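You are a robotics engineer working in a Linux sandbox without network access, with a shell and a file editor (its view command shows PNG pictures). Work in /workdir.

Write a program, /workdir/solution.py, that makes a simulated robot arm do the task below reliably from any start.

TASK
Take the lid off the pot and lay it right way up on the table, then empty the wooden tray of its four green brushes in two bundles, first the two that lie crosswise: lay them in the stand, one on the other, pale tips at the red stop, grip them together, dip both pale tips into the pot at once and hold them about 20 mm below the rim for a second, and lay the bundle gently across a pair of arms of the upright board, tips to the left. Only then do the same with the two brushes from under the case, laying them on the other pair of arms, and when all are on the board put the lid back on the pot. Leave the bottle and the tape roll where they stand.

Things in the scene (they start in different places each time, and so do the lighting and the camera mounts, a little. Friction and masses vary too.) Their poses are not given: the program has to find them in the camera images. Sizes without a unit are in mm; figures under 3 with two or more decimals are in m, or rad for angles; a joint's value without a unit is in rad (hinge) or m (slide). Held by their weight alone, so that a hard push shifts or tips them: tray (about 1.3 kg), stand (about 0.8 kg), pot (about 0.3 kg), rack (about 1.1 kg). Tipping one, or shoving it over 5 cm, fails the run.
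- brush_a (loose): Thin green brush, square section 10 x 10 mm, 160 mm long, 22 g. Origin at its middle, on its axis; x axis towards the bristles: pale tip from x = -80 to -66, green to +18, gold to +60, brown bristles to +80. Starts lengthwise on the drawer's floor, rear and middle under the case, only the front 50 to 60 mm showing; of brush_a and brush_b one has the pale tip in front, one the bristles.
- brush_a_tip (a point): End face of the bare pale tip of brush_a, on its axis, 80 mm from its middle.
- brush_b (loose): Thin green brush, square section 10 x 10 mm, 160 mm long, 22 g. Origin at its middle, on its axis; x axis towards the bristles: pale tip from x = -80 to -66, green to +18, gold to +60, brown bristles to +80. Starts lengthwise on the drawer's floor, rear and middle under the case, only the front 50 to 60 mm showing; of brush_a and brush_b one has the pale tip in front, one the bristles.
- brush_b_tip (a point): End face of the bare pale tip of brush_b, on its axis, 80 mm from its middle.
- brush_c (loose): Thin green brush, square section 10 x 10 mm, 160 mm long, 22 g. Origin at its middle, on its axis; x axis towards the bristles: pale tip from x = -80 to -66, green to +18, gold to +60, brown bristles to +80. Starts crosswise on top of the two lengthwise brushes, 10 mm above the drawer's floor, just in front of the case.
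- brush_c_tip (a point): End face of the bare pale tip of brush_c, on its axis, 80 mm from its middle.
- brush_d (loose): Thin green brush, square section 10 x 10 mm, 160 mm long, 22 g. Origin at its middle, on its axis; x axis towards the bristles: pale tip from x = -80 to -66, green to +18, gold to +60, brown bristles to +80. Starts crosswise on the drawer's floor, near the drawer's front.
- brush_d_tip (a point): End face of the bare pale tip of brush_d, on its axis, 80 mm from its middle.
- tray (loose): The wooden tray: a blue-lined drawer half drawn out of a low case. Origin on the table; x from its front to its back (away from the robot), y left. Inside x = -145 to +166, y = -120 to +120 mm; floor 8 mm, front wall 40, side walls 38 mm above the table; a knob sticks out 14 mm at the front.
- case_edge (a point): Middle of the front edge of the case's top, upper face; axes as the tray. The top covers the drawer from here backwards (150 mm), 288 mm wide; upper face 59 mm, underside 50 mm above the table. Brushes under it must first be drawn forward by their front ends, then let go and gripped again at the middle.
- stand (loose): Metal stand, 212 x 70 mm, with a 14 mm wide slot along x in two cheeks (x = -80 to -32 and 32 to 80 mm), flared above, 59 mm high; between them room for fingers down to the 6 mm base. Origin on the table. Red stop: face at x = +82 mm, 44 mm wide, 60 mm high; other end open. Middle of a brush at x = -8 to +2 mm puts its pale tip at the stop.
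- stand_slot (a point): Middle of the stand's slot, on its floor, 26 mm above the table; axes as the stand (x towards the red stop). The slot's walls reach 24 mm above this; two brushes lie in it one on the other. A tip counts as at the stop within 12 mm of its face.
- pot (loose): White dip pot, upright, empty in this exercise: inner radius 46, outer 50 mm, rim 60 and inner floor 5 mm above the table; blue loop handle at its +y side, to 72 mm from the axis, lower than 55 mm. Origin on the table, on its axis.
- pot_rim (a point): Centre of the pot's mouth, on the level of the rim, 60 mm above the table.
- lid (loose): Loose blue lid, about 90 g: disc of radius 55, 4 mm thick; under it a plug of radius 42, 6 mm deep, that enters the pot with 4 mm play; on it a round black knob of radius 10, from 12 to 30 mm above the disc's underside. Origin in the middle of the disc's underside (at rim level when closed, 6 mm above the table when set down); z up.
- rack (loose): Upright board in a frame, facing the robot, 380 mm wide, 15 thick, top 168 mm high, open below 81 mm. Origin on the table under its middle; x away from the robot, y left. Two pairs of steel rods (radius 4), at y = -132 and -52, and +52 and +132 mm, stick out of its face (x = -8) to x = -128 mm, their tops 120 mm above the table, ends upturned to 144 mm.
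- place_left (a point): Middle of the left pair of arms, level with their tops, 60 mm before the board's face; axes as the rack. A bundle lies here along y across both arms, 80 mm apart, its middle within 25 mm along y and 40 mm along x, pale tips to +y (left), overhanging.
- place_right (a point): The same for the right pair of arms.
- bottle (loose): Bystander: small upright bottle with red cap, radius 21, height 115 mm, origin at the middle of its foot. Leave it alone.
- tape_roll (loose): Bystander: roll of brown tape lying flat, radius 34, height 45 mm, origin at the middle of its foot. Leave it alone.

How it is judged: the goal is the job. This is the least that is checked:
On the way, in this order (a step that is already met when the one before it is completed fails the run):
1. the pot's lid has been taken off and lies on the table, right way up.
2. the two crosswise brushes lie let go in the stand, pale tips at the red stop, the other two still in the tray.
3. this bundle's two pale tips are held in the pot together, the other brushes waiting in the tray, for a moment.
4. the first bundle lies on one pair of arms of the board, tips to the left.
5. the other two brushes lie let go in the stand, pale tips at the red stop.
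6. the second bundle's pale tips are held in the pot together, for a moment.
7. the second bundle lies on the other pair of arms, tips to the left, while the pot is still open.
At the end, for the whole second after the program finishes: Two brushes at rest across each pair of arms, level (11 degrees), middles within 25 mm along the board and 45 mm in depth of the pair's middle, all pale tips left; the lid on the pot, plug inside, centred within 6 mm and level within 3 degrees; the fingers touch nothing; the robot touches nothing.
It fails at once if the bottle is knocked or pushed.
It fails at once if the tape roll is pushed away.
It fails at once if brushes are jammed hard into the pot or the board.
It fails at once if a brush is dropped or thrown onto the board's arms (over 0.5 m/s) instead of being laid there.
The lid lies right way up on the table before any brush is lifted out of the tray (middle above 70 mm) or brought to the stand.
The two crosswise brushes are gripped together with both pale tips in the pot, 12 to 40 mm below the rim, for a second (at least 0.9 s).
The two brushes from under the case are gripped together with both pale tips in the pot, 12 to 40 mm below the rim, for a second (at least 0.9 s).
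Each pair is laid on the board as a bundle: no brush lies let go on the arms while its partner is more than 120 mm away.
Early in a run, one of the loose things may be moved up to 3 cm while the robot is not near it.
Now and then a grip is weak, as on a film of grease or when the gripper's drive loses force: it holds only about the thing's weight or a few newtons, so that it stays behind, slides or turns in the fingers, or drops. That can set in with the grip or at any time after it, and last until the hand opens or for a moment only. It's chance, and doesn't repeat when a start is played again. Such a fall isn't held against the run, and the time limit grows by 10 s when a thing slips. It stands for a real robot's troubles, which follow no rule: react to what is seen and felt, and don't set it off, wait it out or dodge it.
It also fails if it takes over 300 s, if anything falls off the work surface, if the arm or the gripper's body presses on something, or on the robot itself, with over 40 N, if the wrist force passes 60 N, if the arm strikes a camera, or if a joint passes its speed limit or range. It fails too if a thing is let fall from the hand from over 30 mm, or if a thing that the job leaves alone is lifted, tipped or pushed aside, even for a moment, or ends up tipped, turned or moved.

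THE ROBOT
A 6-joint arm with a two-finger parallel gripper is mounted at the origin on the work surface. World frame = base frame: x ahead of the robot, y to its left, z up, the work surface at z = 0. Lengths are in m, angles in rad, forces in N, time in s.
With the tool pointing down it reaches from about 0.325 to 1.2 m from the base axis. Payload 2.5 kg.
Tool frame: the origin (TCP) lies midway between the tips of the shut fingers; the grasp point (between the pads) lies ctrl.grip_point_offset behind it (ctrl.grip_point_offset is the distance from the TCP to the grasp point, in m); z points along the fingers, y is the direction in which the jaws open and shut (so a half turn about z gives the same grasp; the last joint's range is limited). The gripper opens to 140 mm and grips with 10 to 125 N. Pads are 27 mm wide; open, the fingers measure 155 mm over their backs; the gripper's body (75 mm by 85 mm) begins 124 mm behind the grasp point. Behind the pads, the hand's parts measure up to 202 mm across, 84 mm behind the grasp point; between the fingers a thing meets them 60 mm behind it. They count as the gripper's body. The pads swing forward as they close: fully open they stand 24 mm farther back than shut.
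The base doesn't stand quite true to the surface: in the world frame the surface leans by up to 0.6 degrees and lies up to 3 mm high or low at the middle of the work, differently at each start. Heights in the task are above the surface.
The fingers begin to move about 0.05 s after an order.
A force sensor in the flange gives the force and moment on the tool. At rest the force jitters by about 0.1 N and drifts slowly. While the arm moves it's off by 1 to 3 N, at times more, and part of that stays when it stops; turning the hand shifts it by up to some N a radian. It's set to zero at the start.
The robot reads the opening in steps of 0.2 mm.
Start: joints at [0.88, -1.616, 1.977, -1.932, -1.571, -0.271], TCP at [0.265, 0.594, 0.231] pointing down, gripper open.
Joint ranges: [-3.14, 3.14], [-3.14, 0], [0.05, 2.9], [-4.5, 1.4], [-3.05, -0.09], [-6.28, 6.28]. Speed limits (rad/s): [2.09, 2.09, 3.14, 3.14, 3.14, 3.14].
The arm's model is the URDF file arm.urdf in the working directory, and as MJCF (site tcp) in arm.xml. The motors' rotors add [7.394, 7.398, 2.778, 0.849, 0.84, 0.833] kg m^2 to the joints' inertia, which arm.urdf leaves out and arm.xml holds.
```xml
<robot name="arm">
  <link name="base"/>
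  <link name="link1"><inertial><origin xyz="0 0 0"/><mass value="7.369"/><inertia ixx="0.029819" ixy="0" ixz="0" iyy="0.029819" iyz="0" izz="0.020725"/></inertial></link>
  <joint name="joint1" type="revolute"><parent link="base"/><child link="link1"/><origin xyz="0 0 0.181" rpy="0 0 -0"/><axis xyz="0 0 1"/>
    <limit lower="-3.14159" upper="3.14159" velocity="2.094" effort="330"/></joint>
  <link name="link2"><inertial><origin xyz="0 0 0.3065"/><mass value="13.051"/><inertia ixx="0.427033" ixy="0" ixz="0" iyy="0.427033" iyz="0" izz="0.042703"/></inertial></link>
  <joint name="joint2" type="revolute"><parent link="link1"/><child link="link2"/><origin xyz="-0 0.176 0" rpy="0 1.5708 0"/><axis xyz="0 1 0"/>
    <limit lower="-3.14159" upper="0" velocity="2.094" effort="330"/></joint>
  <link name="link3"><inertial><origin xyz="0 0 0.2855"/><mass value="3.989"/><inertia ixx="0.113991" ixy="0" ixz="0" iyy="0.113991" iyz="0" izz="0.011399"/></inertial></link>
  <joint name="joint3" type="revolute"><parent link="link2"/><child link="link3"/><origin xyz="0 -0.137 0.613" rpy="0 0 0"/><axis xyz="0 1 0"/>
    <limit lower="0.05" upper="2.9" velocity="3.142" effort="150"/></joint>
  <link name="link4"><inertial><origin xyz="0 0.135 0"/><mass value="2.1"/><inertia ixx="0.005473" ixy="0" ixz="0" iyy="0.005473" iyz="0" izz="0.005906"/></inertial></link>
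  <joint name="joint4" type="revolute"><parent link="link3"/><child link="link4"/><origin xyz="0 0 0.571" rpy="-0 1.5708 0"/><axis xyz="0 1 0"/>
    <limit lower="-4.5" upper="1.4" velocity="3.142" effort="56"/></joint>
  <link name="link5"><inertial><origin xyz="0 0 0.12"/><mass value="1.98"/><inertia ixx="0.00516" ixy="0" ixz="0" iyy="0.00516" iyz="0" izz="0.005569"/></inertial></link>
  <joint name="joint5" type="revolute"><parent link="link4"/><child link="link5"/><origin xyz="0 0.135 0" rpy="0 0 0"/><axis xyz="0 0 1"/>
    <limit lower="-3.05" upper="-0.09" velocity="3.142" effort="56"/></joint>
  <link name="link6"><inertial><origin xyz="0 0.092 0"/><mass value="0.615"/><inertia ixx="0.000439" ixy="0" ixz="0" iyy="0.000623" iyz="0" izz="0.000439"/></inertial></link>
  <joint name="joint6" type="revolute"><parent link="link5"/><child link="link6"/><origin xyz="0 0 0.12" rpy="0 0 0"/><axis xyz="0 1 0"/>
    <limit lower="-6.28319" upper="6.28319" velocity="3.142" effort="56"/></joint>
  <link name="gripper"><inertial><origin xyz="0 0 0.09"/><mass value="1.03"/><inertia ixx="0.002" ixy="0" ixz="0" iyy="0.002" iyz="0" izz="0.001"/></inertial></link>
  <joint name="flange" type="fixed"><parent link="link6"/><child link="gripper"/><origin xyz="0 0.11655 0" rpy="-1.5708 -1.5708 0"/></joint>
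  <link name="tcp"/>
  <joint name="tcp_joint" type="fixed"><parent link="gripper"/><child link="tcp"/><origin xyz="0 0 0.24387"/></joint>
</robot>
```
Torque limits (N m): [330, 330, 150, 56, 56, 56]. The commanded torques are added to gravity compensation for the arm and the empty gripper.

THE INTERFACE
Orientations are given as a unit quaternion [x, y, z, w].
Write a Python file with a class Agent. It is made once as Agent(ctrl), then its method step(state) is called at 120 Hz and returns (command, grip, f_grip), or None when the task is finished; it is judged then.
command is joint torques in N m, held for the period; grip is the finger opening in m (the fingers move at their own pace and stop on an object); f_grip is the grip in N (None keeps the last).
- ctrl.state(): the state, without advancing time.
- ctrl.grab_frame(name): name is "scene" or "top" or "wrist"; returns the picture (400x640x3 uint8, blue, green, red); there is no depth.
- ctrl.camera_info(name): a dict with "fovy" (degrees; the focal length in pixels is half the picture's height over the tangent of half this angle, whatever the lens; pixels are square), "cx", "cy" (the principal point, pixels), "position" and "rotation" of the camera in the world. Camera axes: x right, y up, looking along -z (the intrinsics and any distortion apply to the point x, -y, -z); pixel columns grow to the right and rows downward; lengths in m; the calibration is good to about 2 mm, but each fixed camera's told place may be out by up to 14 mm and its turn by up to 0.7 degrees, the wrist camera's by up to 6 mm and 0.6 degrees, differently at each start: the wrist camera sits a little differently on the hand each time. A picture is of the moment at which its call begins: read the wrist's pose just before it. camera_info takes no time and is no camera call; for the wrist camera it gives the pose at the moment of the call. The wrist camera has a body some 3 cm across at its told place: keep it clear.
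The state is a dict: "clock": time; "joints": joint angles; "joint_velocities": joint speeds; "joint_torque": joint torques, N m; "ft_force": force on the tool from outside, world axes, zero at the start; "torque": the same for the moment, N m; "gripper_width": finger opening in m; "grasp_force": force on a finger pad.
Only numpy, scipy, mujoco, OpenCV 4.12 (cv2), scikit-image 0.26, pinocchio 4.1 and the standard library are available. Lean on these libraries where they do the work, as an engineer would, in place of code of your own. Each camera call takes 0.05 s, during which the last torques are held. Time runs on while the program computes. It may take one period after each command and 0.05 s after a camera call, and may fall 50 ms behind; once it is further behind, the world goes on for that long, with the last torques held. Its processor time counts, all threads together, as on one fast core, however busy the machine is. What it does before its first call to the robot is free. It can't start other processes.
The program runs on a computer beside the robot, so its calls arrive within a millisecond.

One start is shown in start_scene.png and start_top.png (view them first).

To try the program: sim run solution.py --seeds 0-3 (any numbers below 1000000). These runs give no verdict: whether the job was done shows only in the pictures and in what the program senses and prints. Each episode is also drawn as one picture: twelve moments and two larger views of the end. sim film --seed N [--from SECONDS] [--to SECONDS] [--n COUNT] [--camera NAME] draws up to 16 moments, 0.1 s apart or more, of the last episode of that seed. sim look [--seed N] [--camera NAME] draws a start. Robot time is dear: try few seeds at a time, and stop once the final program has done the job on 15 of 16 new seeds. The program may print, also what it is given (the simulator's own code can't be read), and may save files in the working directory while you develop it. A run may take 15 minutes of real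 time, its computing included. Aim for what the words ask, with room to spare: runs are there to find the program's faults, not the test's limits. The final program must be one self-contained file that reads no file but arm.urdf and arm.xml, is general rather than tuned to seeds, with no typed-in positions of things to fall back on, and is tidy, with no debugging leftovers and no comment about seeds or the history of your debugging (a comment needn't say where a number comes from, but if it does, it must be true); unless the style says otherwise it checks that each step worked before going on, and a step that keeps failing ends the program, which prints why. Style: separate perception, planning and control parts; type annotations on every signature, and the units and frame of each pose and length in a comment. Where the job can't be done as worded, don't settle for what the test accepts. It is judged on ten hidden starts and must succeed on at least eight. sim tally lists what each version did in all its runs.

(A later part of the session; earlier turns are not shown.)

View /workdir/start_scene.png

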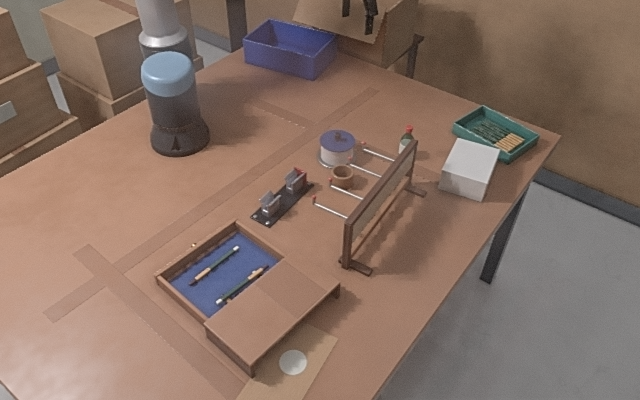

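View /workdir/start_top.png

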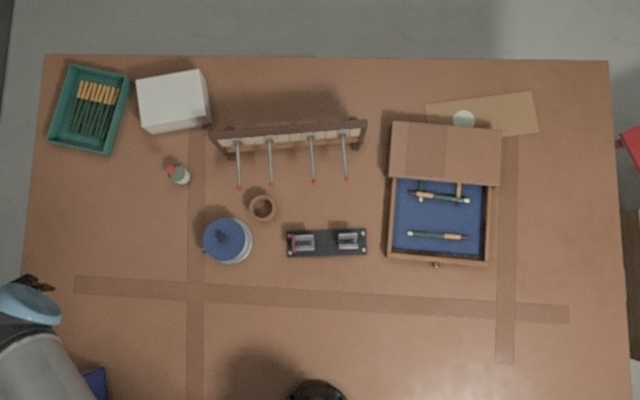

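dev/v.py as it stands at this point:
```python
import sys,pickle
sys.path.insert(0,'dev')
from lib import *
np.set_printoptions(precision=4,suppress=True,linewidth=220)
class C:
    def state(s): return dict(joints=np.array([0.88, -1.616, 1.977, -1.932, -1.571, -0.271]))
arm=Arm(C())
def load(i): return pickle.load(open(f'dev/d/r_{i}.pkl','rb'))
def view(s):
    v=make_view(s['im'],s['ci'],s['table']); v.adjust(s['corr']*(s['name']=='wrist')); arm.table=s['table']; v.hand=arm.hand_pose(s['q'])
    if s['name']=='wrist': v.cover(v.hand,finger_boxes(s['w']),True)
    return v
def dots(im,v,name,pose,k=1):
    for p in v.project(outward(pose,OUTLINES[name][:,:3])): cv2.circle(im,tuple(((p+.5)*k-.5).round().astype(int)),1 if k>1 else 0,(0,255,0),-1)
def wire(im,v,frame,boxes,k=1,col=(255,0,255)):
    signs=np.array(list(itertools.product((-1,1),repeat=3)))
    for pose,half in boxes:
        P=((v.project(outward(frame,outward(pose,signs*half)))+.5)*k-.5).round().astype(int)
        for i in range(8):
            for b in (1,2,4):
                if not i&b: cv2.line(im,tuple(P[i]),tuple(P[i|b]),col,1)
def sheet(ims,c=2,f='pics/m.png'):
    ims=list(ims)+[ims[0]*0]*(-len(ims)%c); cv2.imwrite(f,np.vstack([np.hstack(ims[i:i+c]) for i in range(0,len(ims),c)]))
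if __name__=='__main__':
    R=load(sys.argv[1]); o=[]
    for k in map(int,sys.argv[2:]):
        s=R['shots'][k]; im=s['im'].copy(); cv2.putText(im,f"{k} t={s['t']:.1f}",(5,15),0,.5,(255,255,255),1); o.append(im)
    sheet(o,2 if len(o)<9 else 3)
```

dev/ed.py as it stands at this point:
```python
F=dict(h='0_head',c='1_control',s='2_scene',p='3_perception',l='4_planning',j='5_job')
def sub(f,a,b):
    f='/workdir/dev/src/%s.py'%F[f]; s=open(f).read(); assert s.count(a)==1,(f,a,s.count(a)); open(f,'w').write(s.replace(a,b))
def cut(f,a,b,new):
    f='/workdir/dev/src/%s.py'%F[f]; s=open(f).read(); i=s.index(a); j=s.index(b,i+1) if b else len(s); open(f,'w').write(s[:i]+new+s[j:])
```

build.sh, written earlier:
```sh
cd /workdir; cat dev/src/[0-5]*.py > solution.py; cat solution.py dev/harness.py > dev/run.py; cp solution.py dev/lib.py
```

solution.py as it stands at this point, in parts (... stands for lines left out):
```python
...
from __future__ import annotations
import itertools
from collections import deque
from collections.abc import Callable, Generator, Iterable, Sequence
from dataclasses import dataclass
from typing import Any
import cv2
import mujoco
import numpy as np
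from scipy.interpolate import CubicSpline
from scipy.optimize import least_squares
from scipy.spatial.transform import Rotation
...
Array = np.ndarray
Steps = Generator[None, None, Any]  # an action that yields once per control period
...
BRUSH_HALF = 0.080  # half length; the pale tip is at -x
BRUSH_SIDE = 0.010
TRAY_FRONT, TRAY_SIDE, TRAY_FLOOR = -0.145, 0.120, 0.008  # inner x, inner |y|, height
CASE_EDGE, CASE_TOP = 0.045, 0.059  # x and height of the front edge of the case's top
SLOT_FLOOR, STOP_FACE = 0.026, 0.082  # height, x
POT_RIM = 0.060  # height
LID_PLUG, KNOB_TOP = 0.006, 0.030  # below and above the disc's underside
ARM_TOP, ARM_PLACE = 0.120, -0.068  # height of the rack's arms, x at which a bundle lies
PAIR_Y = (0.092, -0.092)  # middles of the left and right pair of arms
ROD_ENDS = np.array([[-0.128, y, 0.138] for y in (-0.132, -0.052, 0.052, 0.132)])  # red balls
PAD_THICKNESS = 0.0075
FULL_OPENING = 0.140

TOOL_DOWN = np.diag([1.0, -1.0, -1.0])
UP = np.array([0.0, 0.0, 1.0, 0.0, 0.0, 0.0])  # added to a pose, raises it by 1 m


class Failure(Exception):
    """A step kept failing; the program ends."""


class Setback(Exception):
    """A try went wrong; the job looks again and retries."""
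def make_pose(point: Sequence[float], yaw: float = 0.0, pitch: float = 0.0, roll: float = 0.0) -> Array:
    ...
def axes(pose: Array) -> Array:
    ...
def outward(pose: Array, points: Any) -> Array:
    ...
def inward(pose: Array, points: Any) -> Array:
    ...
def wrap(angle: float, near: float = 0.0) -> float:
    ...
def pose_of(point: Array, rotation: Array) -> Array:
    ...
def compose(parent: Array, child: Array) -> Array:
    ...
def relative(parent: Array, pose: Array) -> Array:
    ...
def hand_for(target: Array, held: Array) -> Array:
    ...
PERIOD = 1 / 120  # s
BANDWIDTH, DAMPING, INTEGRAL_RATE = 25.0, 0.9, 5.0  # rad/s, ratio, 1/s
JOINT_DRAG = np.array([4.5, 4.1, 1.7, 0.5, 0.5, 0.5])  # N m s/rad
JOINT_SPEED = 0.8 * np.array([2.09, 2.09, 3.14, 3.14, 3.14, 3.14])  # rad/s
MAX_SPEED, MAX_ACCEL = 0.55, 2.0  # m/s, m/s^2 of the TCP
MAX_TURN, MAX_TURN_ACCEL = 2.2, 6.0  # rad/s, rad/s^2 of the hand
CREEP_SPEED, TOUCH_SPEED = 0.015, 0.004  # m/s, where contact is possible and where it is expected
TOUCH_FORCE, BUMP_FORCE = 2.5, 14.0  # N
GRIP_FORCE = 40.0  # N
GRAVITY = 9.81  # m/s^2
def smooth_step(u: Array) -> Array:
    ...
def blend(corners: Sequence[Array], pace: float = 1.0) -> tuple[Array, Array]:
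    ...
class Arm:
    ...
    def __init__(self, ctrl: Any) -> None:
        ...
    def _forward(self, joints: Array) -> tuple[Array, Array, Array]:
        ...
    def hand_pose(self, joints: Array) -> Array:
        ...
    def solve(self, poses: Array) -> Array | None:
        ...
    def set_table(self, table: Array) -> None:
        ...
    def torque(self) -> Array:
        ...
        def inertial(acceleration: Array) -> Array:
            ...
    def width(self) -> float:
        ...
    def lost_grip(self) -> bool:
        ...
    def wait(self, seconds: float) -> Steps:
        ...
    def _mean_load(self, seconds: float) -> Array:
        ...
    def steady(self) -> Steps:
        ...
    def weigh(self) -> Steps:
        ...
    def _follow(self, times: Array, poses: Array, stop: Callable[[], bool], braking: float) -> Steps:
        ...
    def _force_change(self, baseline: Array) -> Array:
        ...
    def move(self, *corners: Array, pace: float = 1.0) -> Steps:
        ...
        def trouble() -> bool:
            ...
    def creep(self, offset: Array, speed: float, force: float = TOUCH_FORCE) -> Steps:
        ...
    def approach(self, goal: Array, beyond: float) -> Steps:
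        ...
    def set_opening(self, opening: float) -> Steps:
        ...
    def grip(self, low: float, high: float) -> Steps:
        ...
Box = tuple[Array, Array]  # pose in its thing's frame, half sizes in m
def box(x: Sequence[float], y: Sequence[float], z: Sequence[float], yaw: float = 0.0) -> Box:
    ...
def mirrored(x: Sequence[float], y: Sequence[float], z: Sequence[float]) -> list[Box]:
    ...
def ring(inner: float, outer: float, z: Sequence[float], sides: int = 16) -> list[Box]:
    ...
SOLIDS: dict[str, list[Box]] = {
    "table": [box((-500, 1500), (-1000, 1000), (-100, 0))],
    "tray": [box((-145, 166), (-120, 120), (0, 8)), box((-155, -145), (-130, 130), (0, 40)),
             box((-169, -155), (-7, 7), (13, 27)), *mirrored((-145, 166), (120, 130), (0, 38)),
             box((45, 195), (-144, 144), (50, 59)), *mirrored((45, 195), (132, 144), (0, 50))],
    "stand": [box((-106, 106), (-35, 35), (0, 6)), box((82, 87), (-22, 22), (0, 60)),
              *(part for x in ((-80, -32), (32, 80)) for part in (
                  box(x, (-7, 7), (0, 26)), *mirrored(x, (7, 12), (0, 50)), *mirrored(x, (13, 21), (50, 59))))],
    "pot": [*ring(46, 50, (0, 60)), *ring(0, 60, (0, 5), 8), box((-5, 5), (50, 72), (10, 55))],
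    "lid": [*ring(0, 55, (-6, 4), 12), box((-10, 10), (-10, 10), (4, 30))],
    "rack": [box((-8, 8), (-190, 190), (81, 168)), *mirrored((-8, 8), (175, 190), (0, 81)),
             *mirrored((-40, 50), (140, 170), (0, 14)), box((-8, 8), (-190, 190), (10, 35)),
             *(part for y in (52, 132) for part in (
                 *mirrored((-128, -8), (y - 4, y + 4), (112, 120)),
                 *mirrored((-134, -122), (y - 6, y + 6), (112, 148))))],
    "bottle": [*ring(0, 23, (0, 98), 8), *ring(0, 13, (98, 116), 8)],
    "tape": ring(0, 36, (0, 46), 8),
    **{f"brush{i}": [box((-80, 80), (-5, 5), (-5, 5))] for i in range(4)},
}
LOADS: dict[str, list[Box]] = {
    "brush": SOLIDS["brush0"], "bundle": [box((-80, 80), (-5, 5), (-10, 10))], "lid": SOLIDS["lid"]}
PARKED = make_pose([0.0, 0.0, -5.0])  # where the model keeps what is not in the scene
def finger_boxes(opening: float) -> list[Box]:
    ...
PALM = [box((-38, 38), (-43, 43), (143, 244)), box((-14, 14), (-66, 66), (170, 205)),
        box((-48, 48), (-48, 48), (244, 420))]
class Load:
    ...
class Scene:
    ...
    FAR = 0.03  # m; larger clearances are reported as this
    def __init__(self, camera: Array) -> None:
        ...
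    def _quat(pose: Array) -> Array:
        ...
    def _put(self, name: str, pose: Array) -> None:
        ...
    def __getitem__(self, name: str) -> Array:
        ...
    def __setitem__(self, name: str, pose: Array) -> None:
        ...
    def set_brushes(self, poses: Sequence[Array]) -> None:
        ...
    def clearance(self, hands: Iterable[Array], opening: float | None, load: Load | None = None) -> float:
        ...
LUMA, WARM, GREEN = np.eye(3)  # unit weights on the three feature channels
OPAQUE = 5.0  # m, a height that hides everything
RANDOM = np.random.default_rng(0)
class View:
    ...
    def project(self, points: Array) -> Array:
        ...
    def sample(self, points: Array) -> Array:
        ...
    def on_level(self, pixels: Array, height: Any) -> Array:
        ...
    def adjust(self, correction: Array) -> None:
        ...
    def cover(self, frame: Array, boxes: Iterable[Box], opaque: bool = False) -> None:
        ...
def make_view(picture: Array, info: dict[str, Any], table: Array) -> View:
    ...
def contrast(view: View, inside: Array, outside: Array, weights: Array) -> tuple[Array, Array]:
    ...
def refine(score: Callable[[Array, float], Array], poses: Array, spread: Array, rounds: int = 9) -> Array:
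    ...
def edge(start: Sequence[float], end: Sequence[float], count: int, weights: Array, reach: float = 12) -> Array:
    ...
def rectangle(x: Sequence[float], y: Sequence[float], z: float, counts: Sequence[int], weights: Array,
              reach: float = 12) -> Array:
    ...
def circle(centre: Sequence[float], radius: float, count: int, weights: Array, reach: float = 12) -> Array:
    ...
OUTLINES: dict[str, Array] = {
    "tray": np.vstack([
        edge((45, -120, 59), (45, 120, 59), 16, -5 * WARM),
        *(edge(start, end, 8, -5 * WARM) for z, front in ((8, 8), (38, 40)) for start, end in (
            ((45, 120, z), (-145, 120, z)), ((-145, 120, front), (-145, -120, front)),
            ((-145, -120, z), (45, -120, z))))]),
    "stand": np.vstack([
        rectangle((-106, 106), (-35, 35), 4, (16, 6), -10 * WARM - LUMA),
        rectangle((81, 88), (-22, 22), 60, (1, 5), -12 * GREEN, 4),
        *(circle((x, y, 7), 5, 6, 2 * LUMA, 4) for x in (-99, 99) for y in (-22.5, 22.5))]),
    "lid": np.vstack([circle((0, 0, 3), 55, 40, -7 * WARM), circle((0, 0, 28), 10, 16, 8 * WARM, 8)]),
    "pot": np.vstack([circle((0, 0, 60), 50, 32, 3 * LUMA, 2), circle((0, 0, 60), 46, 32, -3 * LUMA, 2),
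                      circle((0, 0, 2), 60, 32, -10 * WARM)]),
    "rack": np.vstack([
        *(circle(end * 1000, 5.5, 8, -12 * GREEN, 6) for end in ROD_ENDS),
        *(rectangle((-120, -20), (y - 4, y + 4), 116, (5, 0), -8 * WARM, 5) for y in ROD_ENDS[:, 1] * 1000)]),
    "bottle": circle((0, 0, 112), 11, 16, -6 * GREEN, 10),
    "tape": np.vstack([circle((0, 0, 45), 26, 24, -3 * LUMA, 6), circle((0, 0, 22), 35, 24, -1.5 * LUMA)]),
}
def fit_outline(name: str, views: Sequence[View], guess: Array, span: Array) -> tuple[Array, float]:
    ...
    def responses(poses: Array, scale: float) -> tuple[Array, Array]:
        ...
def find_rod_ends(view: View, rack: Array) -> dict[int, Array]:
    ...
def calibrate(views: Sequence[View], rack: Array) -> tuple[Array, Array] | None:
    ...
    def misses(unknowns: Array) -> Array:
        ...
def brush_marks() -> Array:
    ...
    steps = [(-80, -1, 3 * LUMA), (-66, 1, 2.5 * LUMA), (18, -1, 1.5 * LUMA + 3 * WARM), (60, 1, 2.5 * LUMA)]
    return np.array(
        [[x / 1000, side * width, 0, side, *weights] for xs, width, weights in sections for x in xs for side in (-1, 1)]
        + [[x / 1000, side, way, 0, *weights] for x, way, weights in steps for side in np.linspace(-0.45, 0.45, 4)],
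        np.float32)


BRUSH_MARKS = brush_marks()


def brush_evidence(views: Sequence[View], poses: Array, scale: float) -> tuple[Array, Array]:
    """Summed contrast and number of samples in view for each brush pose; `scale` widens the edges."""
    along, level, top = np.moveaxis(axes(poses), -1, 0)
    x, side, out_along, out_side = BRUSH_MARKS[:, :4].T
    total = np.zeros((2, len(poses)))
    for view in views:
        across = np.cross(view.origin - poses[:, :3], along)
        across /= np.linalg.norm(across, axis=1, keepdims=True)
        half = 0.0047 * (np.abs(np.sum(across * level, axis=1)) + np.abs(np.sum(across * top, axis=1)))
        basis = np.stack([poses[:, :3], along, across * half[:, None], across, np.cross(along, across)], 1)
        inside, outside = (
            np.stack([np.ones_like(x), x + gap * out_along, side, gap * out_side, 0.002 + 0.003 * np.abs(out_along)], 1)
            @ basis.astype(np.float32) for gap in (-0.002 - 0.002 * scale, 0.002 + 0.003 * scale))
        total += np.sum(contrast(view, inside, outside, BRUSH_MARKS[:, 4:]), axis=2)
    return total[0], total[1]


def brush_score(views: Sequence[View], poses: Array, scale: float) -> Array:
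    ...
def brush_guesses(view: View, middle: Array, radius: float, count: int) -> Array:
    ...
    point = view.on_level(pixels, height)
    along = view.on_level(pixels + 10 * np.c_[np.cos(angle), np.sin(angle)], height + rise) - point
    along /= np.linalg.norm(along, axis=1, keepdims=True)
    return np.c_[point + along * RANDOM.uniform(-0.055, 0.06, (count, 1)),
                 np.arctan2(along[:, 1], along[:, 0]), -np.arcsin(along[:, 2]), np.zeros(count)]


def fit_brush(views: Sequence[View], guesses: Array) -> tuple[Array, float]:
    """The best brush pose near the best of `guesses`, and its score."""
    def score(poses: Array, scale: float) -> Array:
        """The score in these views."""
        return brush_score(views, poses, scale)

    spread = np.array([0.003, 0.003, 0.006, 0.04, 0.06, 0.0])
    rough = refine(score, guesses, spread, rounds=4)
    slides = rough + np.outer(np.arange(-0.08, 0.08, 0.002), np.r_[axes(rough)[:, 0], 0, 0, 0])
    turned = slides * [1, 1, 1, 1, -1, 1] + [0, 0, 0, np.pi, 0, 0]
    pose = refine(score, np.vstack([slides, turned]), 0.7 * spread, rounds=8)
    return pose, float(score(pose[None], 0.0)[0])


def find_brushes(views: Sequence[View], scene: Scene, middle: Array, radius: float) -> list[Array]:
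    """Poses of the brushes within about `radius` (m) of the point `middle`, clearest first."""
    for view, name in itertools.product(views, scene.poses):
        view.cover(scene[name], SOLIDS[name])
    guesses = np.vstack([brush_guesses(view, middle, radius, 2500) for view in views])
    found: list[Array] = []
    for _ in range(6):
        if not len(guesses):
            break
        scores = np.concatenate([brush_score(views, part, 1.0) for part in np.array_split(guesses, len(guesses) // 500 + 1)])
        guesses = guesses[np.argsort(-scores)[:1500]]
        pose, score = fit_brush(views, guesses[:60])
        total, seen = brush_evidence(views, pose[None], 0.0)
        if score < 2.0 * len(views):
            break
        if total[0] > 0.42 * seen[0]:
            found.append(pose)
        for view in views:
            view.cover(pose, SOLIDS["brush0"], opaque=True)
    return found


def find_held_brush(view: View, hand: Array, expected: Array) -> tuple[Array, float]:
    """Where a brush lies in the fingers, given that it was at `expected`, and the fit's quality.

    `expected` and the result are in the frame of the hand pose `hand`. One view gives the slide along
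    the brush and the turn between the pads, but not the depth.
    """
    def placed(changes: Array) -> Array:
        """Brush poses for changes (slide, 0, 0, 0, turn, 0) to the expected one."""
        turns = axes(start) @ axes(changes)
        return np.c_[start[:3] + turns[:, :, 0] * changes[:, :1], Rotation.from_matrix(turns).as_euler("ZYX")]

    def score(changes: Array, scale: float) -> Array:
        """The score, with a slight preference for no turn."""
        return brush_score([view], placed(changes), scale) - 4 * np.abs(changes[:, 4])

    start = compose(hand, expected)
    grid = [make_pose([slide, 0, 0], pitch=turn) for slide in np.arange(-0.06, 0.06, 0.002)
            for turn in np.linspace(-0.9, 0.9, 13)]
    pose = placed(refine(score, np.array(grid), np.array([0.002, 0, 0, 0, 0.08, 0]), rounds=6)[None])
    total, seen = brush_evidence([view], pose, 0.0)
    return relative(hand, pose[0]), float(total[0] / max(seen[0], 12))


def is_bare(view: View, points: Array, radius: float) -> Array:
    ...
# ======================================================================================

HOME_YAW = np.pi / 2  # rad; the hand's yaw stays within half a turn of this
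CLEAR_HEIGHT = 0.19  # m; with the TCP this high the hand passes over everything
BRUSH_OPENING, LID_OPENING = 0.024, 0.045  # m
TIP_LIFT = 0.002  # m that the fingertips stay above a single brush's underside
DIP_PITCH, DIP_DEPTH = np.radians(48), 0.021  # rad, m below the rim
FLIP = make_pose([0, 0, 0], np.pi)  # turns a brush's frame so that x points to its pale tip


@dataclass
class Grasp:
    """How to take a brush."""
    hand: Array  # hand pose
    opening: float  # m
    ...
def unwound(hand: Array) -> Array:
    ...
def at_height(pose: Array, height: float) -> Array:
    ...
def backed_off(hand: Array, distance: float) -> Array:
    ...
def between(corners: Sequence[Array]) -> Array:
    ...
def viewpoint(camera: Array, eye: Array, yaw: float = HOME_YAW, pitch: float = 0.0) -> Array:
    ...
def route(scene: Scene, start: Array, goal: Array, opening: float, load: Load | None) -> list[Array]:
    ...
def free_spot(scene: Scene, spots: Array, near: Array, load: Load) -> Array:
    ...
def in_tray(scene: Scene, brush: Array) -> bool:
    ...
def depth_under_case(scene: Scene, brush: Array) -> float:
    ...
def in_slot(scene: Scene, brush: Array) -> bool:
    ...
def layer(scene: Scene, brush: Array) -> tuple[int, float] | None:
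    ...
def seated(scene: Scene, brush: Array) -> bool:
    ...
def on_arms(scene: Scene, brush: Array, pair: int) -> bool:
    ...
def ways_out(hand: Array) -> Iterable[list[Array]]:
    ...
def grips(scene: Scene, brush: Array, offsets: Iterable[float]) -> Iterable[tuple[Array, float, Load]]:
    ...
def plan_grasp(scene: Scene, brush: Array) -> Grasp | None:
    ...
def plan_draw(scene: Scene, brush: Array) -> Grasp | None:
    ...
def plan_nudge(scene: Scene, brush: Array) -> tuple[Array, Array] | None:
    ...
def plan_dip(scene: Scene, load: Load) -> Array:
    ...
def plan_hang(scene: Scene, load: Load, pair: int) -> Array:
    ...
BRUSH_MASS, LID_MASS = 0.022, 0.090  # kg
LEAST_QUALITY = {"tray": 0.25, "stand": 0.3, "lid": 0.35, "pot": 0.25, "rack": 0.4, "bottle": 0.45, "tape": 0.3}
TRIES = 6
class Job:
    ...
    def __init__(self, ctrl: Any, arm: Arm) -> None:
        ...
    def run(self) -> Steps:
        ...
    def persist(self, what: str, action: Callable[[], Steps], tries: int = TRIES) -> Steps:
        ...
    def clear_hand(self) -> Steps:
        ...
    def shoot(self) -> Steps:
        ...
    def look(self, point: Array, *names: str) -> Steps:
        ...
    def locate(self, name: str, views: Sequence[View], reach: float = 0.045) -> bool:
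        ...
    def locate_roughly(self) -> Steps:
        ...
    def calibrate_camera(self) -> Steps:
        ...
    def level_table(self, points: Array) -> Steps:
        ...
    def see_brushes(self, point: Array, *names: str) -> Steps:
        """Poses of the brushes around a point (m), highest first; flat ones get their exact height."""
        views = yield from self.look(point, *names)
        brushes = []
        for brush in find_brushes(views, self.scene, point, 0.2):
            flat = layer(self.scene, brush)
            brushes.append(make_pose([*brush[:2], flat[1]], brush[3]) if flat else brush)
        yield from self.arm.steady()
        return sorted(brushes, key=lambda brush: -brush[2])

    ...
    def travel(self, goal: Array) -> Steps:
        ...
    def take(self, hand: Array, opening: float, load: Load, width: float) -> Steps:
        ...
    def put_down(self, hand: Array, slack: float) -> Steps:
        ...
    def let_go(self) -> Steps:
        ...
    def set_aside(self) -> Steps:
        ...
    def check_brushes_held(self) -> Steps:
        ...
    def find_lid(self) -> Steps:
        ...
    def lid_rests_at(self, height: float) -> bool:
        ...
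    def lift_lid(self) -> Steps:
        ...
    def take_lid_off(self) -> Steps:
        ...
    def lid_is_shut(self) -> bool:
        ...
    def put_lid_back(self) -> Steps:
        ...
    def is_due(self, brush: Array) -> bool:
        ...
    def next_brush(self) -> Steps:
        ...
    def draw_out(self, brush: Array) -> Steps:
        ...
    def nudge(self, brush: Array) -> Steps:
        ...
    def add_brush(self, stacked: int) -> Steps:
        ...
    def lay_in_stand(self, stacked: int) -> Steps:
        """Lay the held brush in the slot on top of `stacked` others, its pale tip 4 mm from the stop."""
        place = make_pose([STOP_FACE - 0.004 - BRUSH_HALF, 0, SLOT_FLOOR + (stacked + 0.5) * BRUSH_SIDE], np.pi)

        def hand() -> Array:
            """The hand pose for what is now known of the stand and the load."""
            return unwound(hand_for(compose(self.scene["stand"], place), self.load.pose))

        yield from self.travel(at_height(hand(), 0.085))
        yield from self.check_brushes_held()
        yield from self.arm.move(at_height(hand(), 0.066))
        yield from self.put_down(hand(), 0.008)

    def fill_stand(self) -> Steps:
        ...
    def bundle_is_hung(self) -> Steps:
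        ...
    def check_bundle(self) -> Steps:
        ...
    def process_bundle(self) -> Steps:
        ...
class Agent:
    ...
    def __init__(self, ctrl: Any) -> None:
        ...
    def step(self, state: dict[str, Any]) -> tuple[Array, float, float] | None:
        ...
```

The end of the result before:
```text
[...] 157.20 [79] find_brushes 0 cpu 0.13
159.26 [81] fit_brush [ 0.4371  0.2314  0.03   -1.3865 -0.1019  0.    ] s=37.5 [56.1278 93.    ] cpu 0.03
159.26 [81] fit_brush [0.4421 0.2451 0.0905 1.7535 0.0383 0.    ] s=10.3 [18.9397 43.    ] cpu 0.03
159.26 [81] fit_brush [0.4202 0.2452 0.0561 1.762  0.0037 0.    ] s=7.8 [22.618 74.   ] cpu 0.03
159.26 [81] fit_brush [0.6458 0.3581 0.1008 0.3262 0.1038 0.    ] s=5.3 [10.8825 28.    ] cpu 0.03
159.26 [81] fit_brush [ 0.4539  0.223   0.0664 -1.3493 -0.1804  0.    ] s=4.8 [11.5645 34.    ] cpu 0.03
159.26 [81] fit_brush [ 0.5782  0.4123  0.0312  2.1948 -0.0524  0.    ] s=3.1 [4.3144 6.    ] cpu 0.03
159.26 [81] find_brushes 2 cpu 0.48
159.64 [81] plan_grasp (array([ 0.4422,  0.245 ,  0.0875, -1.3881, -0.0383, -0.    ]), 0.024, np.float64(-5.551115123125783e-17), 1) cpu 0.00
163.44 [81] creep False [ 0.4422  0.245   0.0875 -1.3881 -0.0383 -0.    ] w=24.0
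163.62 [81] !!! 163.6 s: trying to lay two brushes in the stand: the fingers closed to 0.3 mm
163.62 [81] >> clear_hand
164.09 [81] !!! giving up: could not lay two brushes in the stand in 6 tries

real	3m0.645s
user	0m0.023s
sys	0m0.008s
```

```bash
cd /workdir; python3 - <<'EOF'
import sys; sys.path.insert(0,'dev')
from v import *
R=load(49834); o=[]
for k in (19,20,16,33):
    s=R['shots'][k]; v=view(s); c=v.project(outward(s['poses']['stand'],[0,0,.03])).astype(int) if k in(19,20) else (300,120)
    sl=np.s_[0:260,c[0]-100:c[0]+100] if k!=16 else np.s_[0:260,170:370]
    f=v.features[sl]; up=lambda a:cv2.resize(a,None,fx=2,fy=2,interpolation=cv2.INTER_CUBIC)
    g=lambda a:cv2.cvtColor(np.clip(a,0,255).astype(np.uint8),cv2.COLOR_GRAY2BGR)
    o+=[up(s['im'][sl]),up(g(128+f[...,2]*800)),up(g(128+f[...,1]*500))]
sheet(o[:6],3); sheet(o[6:],3,'pics/m2.png')
EOF
python3 dev/v.py 49834 16 17 18 13 19 20 57 58 && cp pics/m.png pics/m3.png; python3 - <<'EOF'
import sys; sys.path.insert(0,'/workdir/dev')
from v import *
R=load(49834); o=[]
for k in (20,21):
    s=R['shots'][k]; v=view(s); c=v.project(outward(s['poses']['stand'],[0,0,.03])).astype(int)
    sl=np.s_[0:240,c[0]-65:c[0]+65]
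    f=v.features[sl]; up=lambda a:cv2.resize(a,None,fx=3,fy=3,interpolation=cv2.INTER_CUBIC)
    g=lambda a:cv2.cvtColor(np.clip(a,0,255).astype(np.uint8),cv2.COLOR_GRAY2BGR)
    o+=[up(s['im'][sl]),up(g(128+f[...,2]*800)),up(g(128+f[...,1]*500))]
sheet(o,3)
EOF
```

View /workdir/pics/m.png

View /workdir/pics/m3.png

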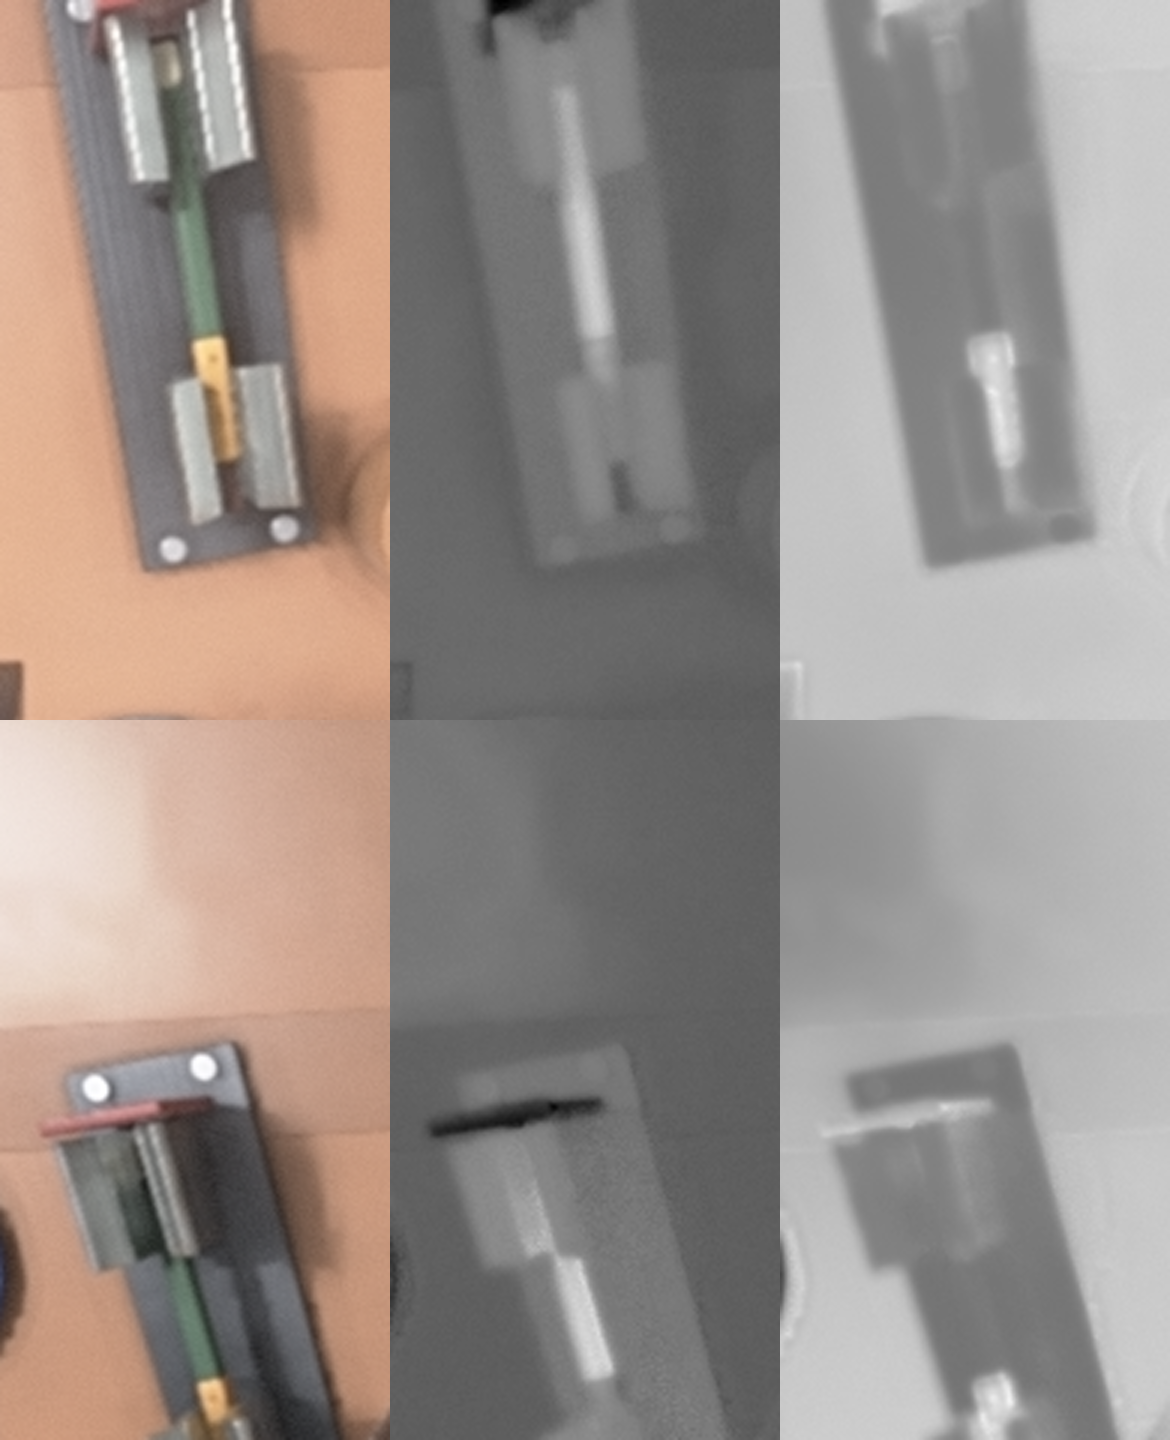

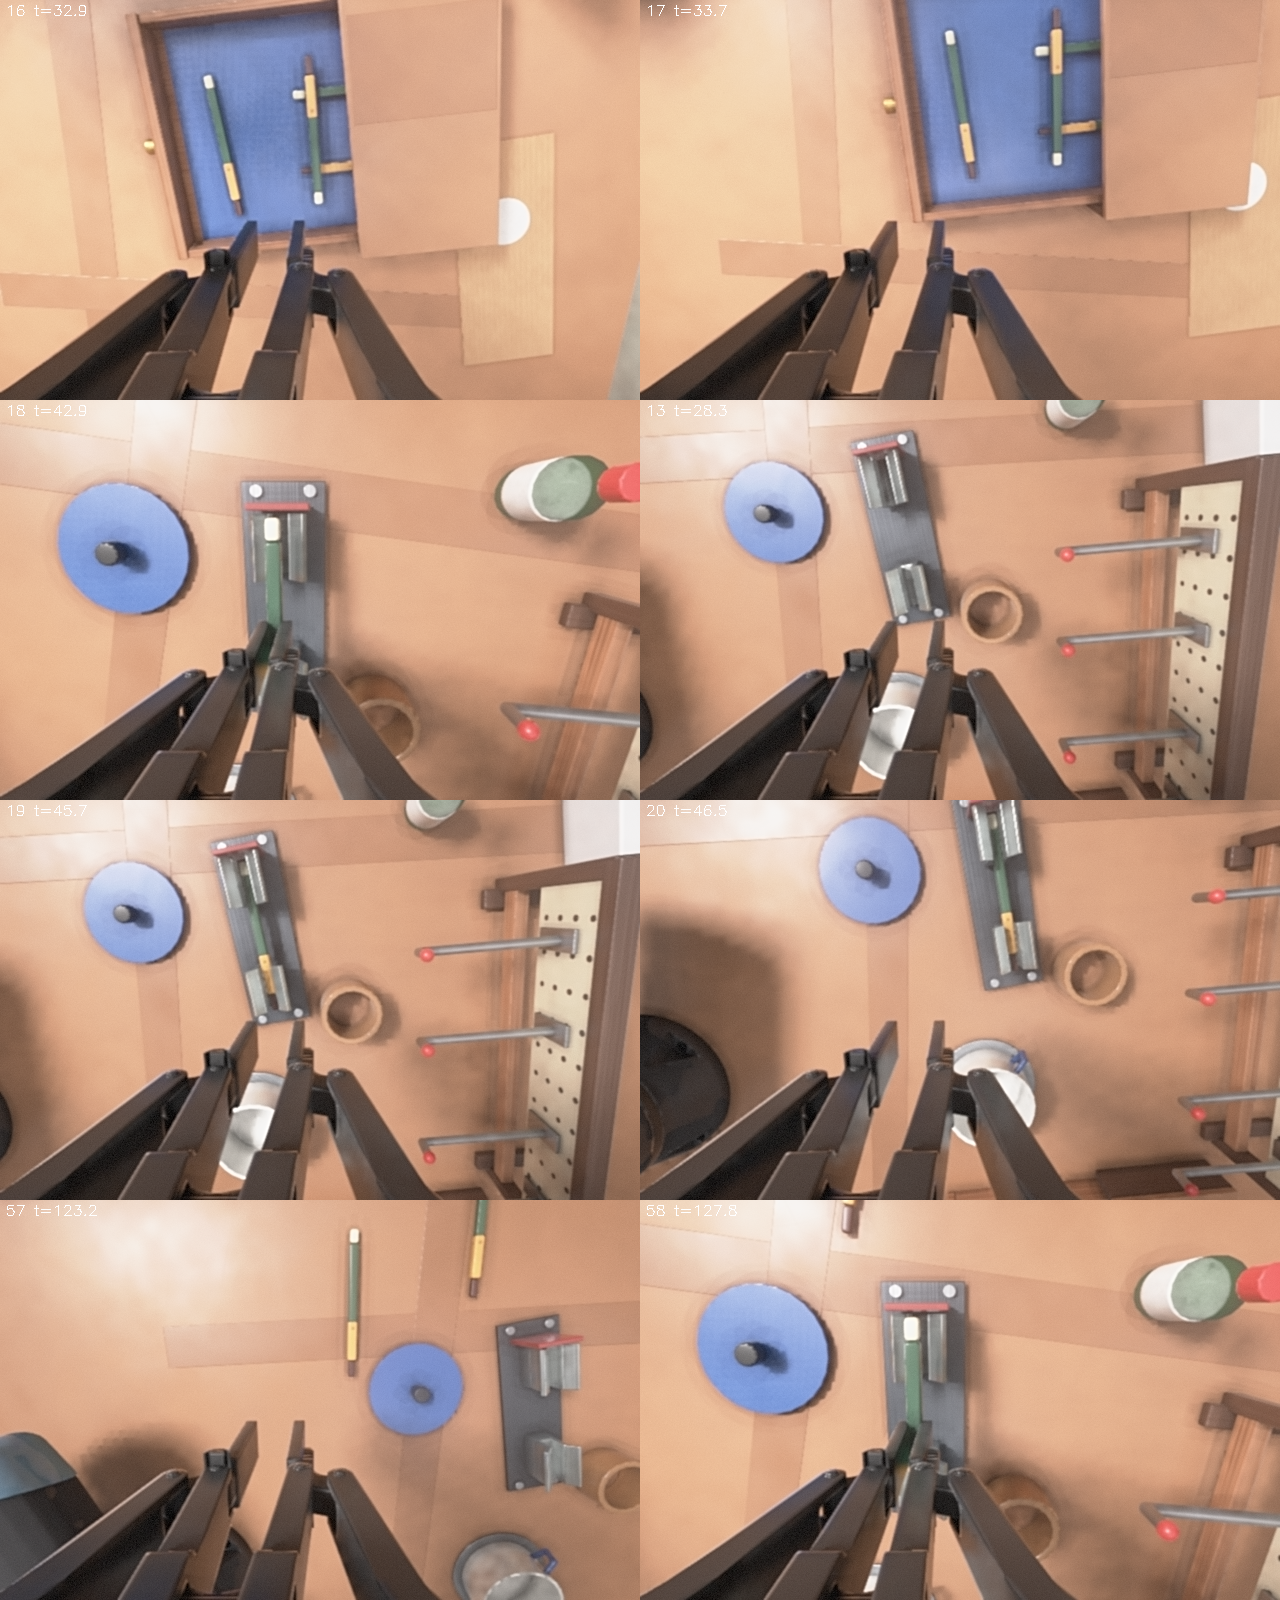

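```bash
cd /workdir; python3 - <<'EOF'
import sys; sys.path.insert(0,'dev')
from ed import *
sub('p','''BRUSH_MARKS = brush_marks()
''','''BRUSH_MARKS = brush_marks()
BRUSH_SPINE = np.r_[np.linspace(-0.060, 0.012, 10), np.linspace(0.024, 0.054, 5)]  # x (m) in the green and the gold


def brush_colours(view: View, points: Array) -> tuple[Array, Array]:
    """For points (m) at BRUSH_SPINE: how well each shows its part's colour (-1 to 1), and if it is in view."""
    _, warm, green, ceiling = np.moveaxis(view.sample(points), -1, 0)
    seen = ceiling < points[..., 2] + 0.012
    margin = np.where(BRUSH_SPINE < 0.018, np.minimum(40 * (green - 0.035), 20 * (0.1 - warm)),
                      np.minimum(50 * (green + 0.02), 20 * (warm - 0.06)))
    return np.tanh(margin) * seen, seen
''')
sub('p','''BRUSH_MARKS[:, 4:]), axis=2)
''','''BRUSH_MARKS[:, 4:]), axis=2)
        total += np.sum(brush_colours(view, poses[:, None, :3] + BRUSH_SPINE[:, None] * along[:, None]), axis=2)
''')
sub('p','''    """Summed contrast and number of samples in view for each brush pose;''','''    """Summed agreement and number of samples in view for each brush pose;''')
cut('p','def fit_brush','def find_held_brush','''def fit_brush(views: Sequence[View], guesses: Array) -> tuple[Array, float]:
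    """The best brush pose near the best of `guesses`, level unless it clearly slopes, and its score."""
    def score(poses: Array, scale: float) -> Array:
        """The score in these views."""
        return brush_score(views, poses, scale)

    spread = np.array([0.003, 0.003, 0.006, 0.04, 0.06, 0.0])
    rough = refine(score, guesses, spread, rounds=4)
    slides = rough + np.outer(np.arange(-0.08, 0.08, 0.002), make_pose(axes(rough)[:, 0]))
    turned = slides * [1, 1, 1, 1, -1, 1] + FLIP
    free = refine(score, np.vstack([slides, turned]), 0.7 * spread, rounds=8)
    flat = np.array([1, 1, 1, 1, 0, 0])
    level = refine(score, free * flat + np.outer(np.linspace(-0.012, 0.012, 9), UP), 0.4 * spread * flat, rounds=7)
    free_score, level_score = score(np.array([free, level]), 0.0)
    return (level, float(level_score)) if level_score > 0.96 * free_score - 1.5 else (free, float(free_score))


def find_brushes(views: Sequence[View], scene: Scene, middle: Array, radius: float) -> list[Array]:
    """Poses of the brushes within about `radius` (m) of the point `middle`, clearest first."""
    for view, name in itertools.product(views, scene.poses):
        view.cover(scene[name], SOLIDS[name], opaque=name == "bottle")
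    guesses = np.vstack([brush_guesses(view, middle, radius, 2500) for view in views])
    found: list[Array] = []
    while len(guesses) and len(found) < 4:
        parts = np.array_split(guesses, len(guesses) // 500 + 1)
        guesses = guesses[np.argsort(-np.concatenate([brush_score(views, part, 1.0) for part in parts]))[:2000]]
        pose, score = fit_brush(views, guesses[:60])
        total, seen = brush_evidence(views, pose[None], 0.0)
        if score < 5.0 * len(views) or total[0] < 0.42 * seen[0]:
            break
        found.append(pose)
        for view in views:
            view.cover(pose, SOLIDS["brush0"], opaque=True)
    scene.set_brushes([])
    return [pose for pose in found if -0.007 < scene.clearance([pose], None, Load("brush", np.zeros(6))) < 0.025]


''')
sub('l','''FLIP = make_pose([0, 0, 0], np.pi)  # turns a brush's frame so that x points to its pale tip
''','')
sub('h','''raises it by 1 m
''','''raises it by 1 m
FLIP = np.array([0.0, 0.0, 0.0, np.pi, 0.0, 0.0])  # half a turn; points a brush's x axis to its pale tip
''')
sub('j','self.put_down(hand(), 0.008)','self.put_down(hand(), 0.008 if stacked else 0.013)')
EOF
sh dev/build.sh; cat > dev/t3.py <<'EOF'
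import sys; sys.path.insert(0,'/workdir/dev')
from v import *
import lib,re
_f=lib.fit_brush
def fb(V,g):
    r=_f(V,g); t,n=lib.brush_evidence(V,r[0][None],0.); out.append(f'   {r[0][:5]} s={r[1]:.1f} q={t[0]/max(n[0],1):.2f} n={n[0]:.0f}'); return r
lib.fit_brush=fb
R=load(sys.argv[1]); ks=[int(a) for a in sys.argv[2:]] or [e[1] for e in R['ev'] if e[2].startswith('find_brushes')]
for k in ks:
    S=R['shots'][k-2:k]; V=[view(s) for s in S]; sc=Scene(np.array([.08,-.02,.224]))
    for n,p in R['shots'][min(k,len(R['shots'])-1)]['poses'].items(): sc[n]=p if p[2]>-1 else S[0]['poses'][n]
    out=[]; B=lib.find_brushes(V,sc,(V[0].origin+V[1].origin)/2,.2); print(k,len(B)); print('\n'.join(out))
EOF
OPENBLAS_NUM_THREADS=1 python3 dev/t3.py 49834 14 16 18 21 23 25 29 33 36 40 56 58 61 69; python3 - <<'EOF'
import sys; sys.path.insert(0,'/workdir/dev')
from v import *
R=load(49834); o=[]
for k in (31,32):
    s=R['shots'][k]; v=view(s); p=R['shots'][33]['poses']['tray']
    im=cv2.resize(s['im'],None,fx=3,fy=3,interpolation=cv2.INTER_CUBIC); wire(im,v,p,SOLIDS['tray'],3); c=(v.project(p[:3])*3).astype(int)
    o.append(im[:800,c[0]-480:c[0]+200])
sheet(o)
EOF
```

View /workdir/pics/m.png

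```text
14 0

16 0

18 3
   [ 0.4558 -0.2984  0.0119 -1.3999  0.    ] s=92.8 q=0.84 n=146
   [ 0.5576 -0.2814  0.0217  1.6432  0.    ] s=89.8 q=0.82 n=146
   [ 0.6142 -0.2323  0.006   0.0973  0.    ] s=30.8 q=0.88 n=45
   [ 0.6199 -0.3153  0.019  -3.0316  0.    ] s=18.9 q=0.68 n=39
21 1
   [ 0.4368  0.2302  0.0263 -1.3921  0.    ] s=55.3 q=0.66 n=120
   [ 0.4362  0.2347  0.0362 -1.4694  0.    ] s=2.8 q=0.42 n=13
23 0

25 1
   [ 0.4368  0.2303  0.0283 -1.3831  0.    ] s=57.3 q=0.67 n=121
   [ 0.4375  0.2309  0.0441 -1.4493  0.    ] s=1.3 q=0.38 n=7
29 1
   [ 0.437   0.2303  0.0278 -1.3867  0.    ] s=56.3 q=0.66 n=122
   [ 0.4376  0.2354  0.0366 -1.4442  0.    ] s=3.0 q=0.58 n=8
33 3
   [ 0.4558 -0.2983  0.0119 -1.399   0.    ] s=92.3 q=0.83 n=146
   [ 0.6141 -0.2321  0.0083  0.1016  0.    ] s=44.1 q=0.89 n=64
   [ 0.6212 -0.3154  0.0143 -3.0277  0.    ] s=27.4 q=0.68 n=57
   [ 0.4611 -0.3123  0.0413  1.745   0.    ] s=-0.2 q=0.19 n=14
36 1
   [ 0.4373  0.2304  0.0285 -1.3864  0.    ] s=56.3 q=0.66 n=122
   [ 0.4359  0.2541  0.0175 -1.3513  0.    ] s=2.1 q=0.30 n=20
40 1
   [ 0.4371  0.2301  0.0275 -1.3891  0.    ] s=55.5 q=0.66 n=121
   [ 0.4367  0.235   0.0408 -1.4453  0.    ] s=2.5 q=0.41 n=12
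56 1
   [ 0.4372  0.2301  0.0274 -1.387   0.    ] s=54.1 q=0.65 n=119
   [ 0.4378  0.2357  0.0349 -1.5004  0.    ] s=2.5 q=0.51 n=8
58 2
   [ 0.2173  0.3534  0.0055 -1.5702  0.    ] s=77.7 q=0.73 n=146
   [ 0.3513  0.4439  0.0066 -1.5691  0.    ] s=56.5 q=0.77 n=100
   [ 0.3473  0.4517  0.003   1.5804 -0.    ] s=0.0 q=0.00 n=0
61 1
   [ 0.4372  0.2308  0.0269 -1.3915  0.    ] s=53.9 q=0.65 n=119
   [ 0.4324  0.251   0.0273 -1.3784  0.    ] s=2.0 q=0.32 n=17
69 1
   [ 0.4371  0.2308  0.0267 -1.3858  0.    ] s=52.7 q=0.64 n=119
   [ 0.4366  0.2358  0.0345 -1.4853  0.    ] s=2.4 q=0.50 n=8
```

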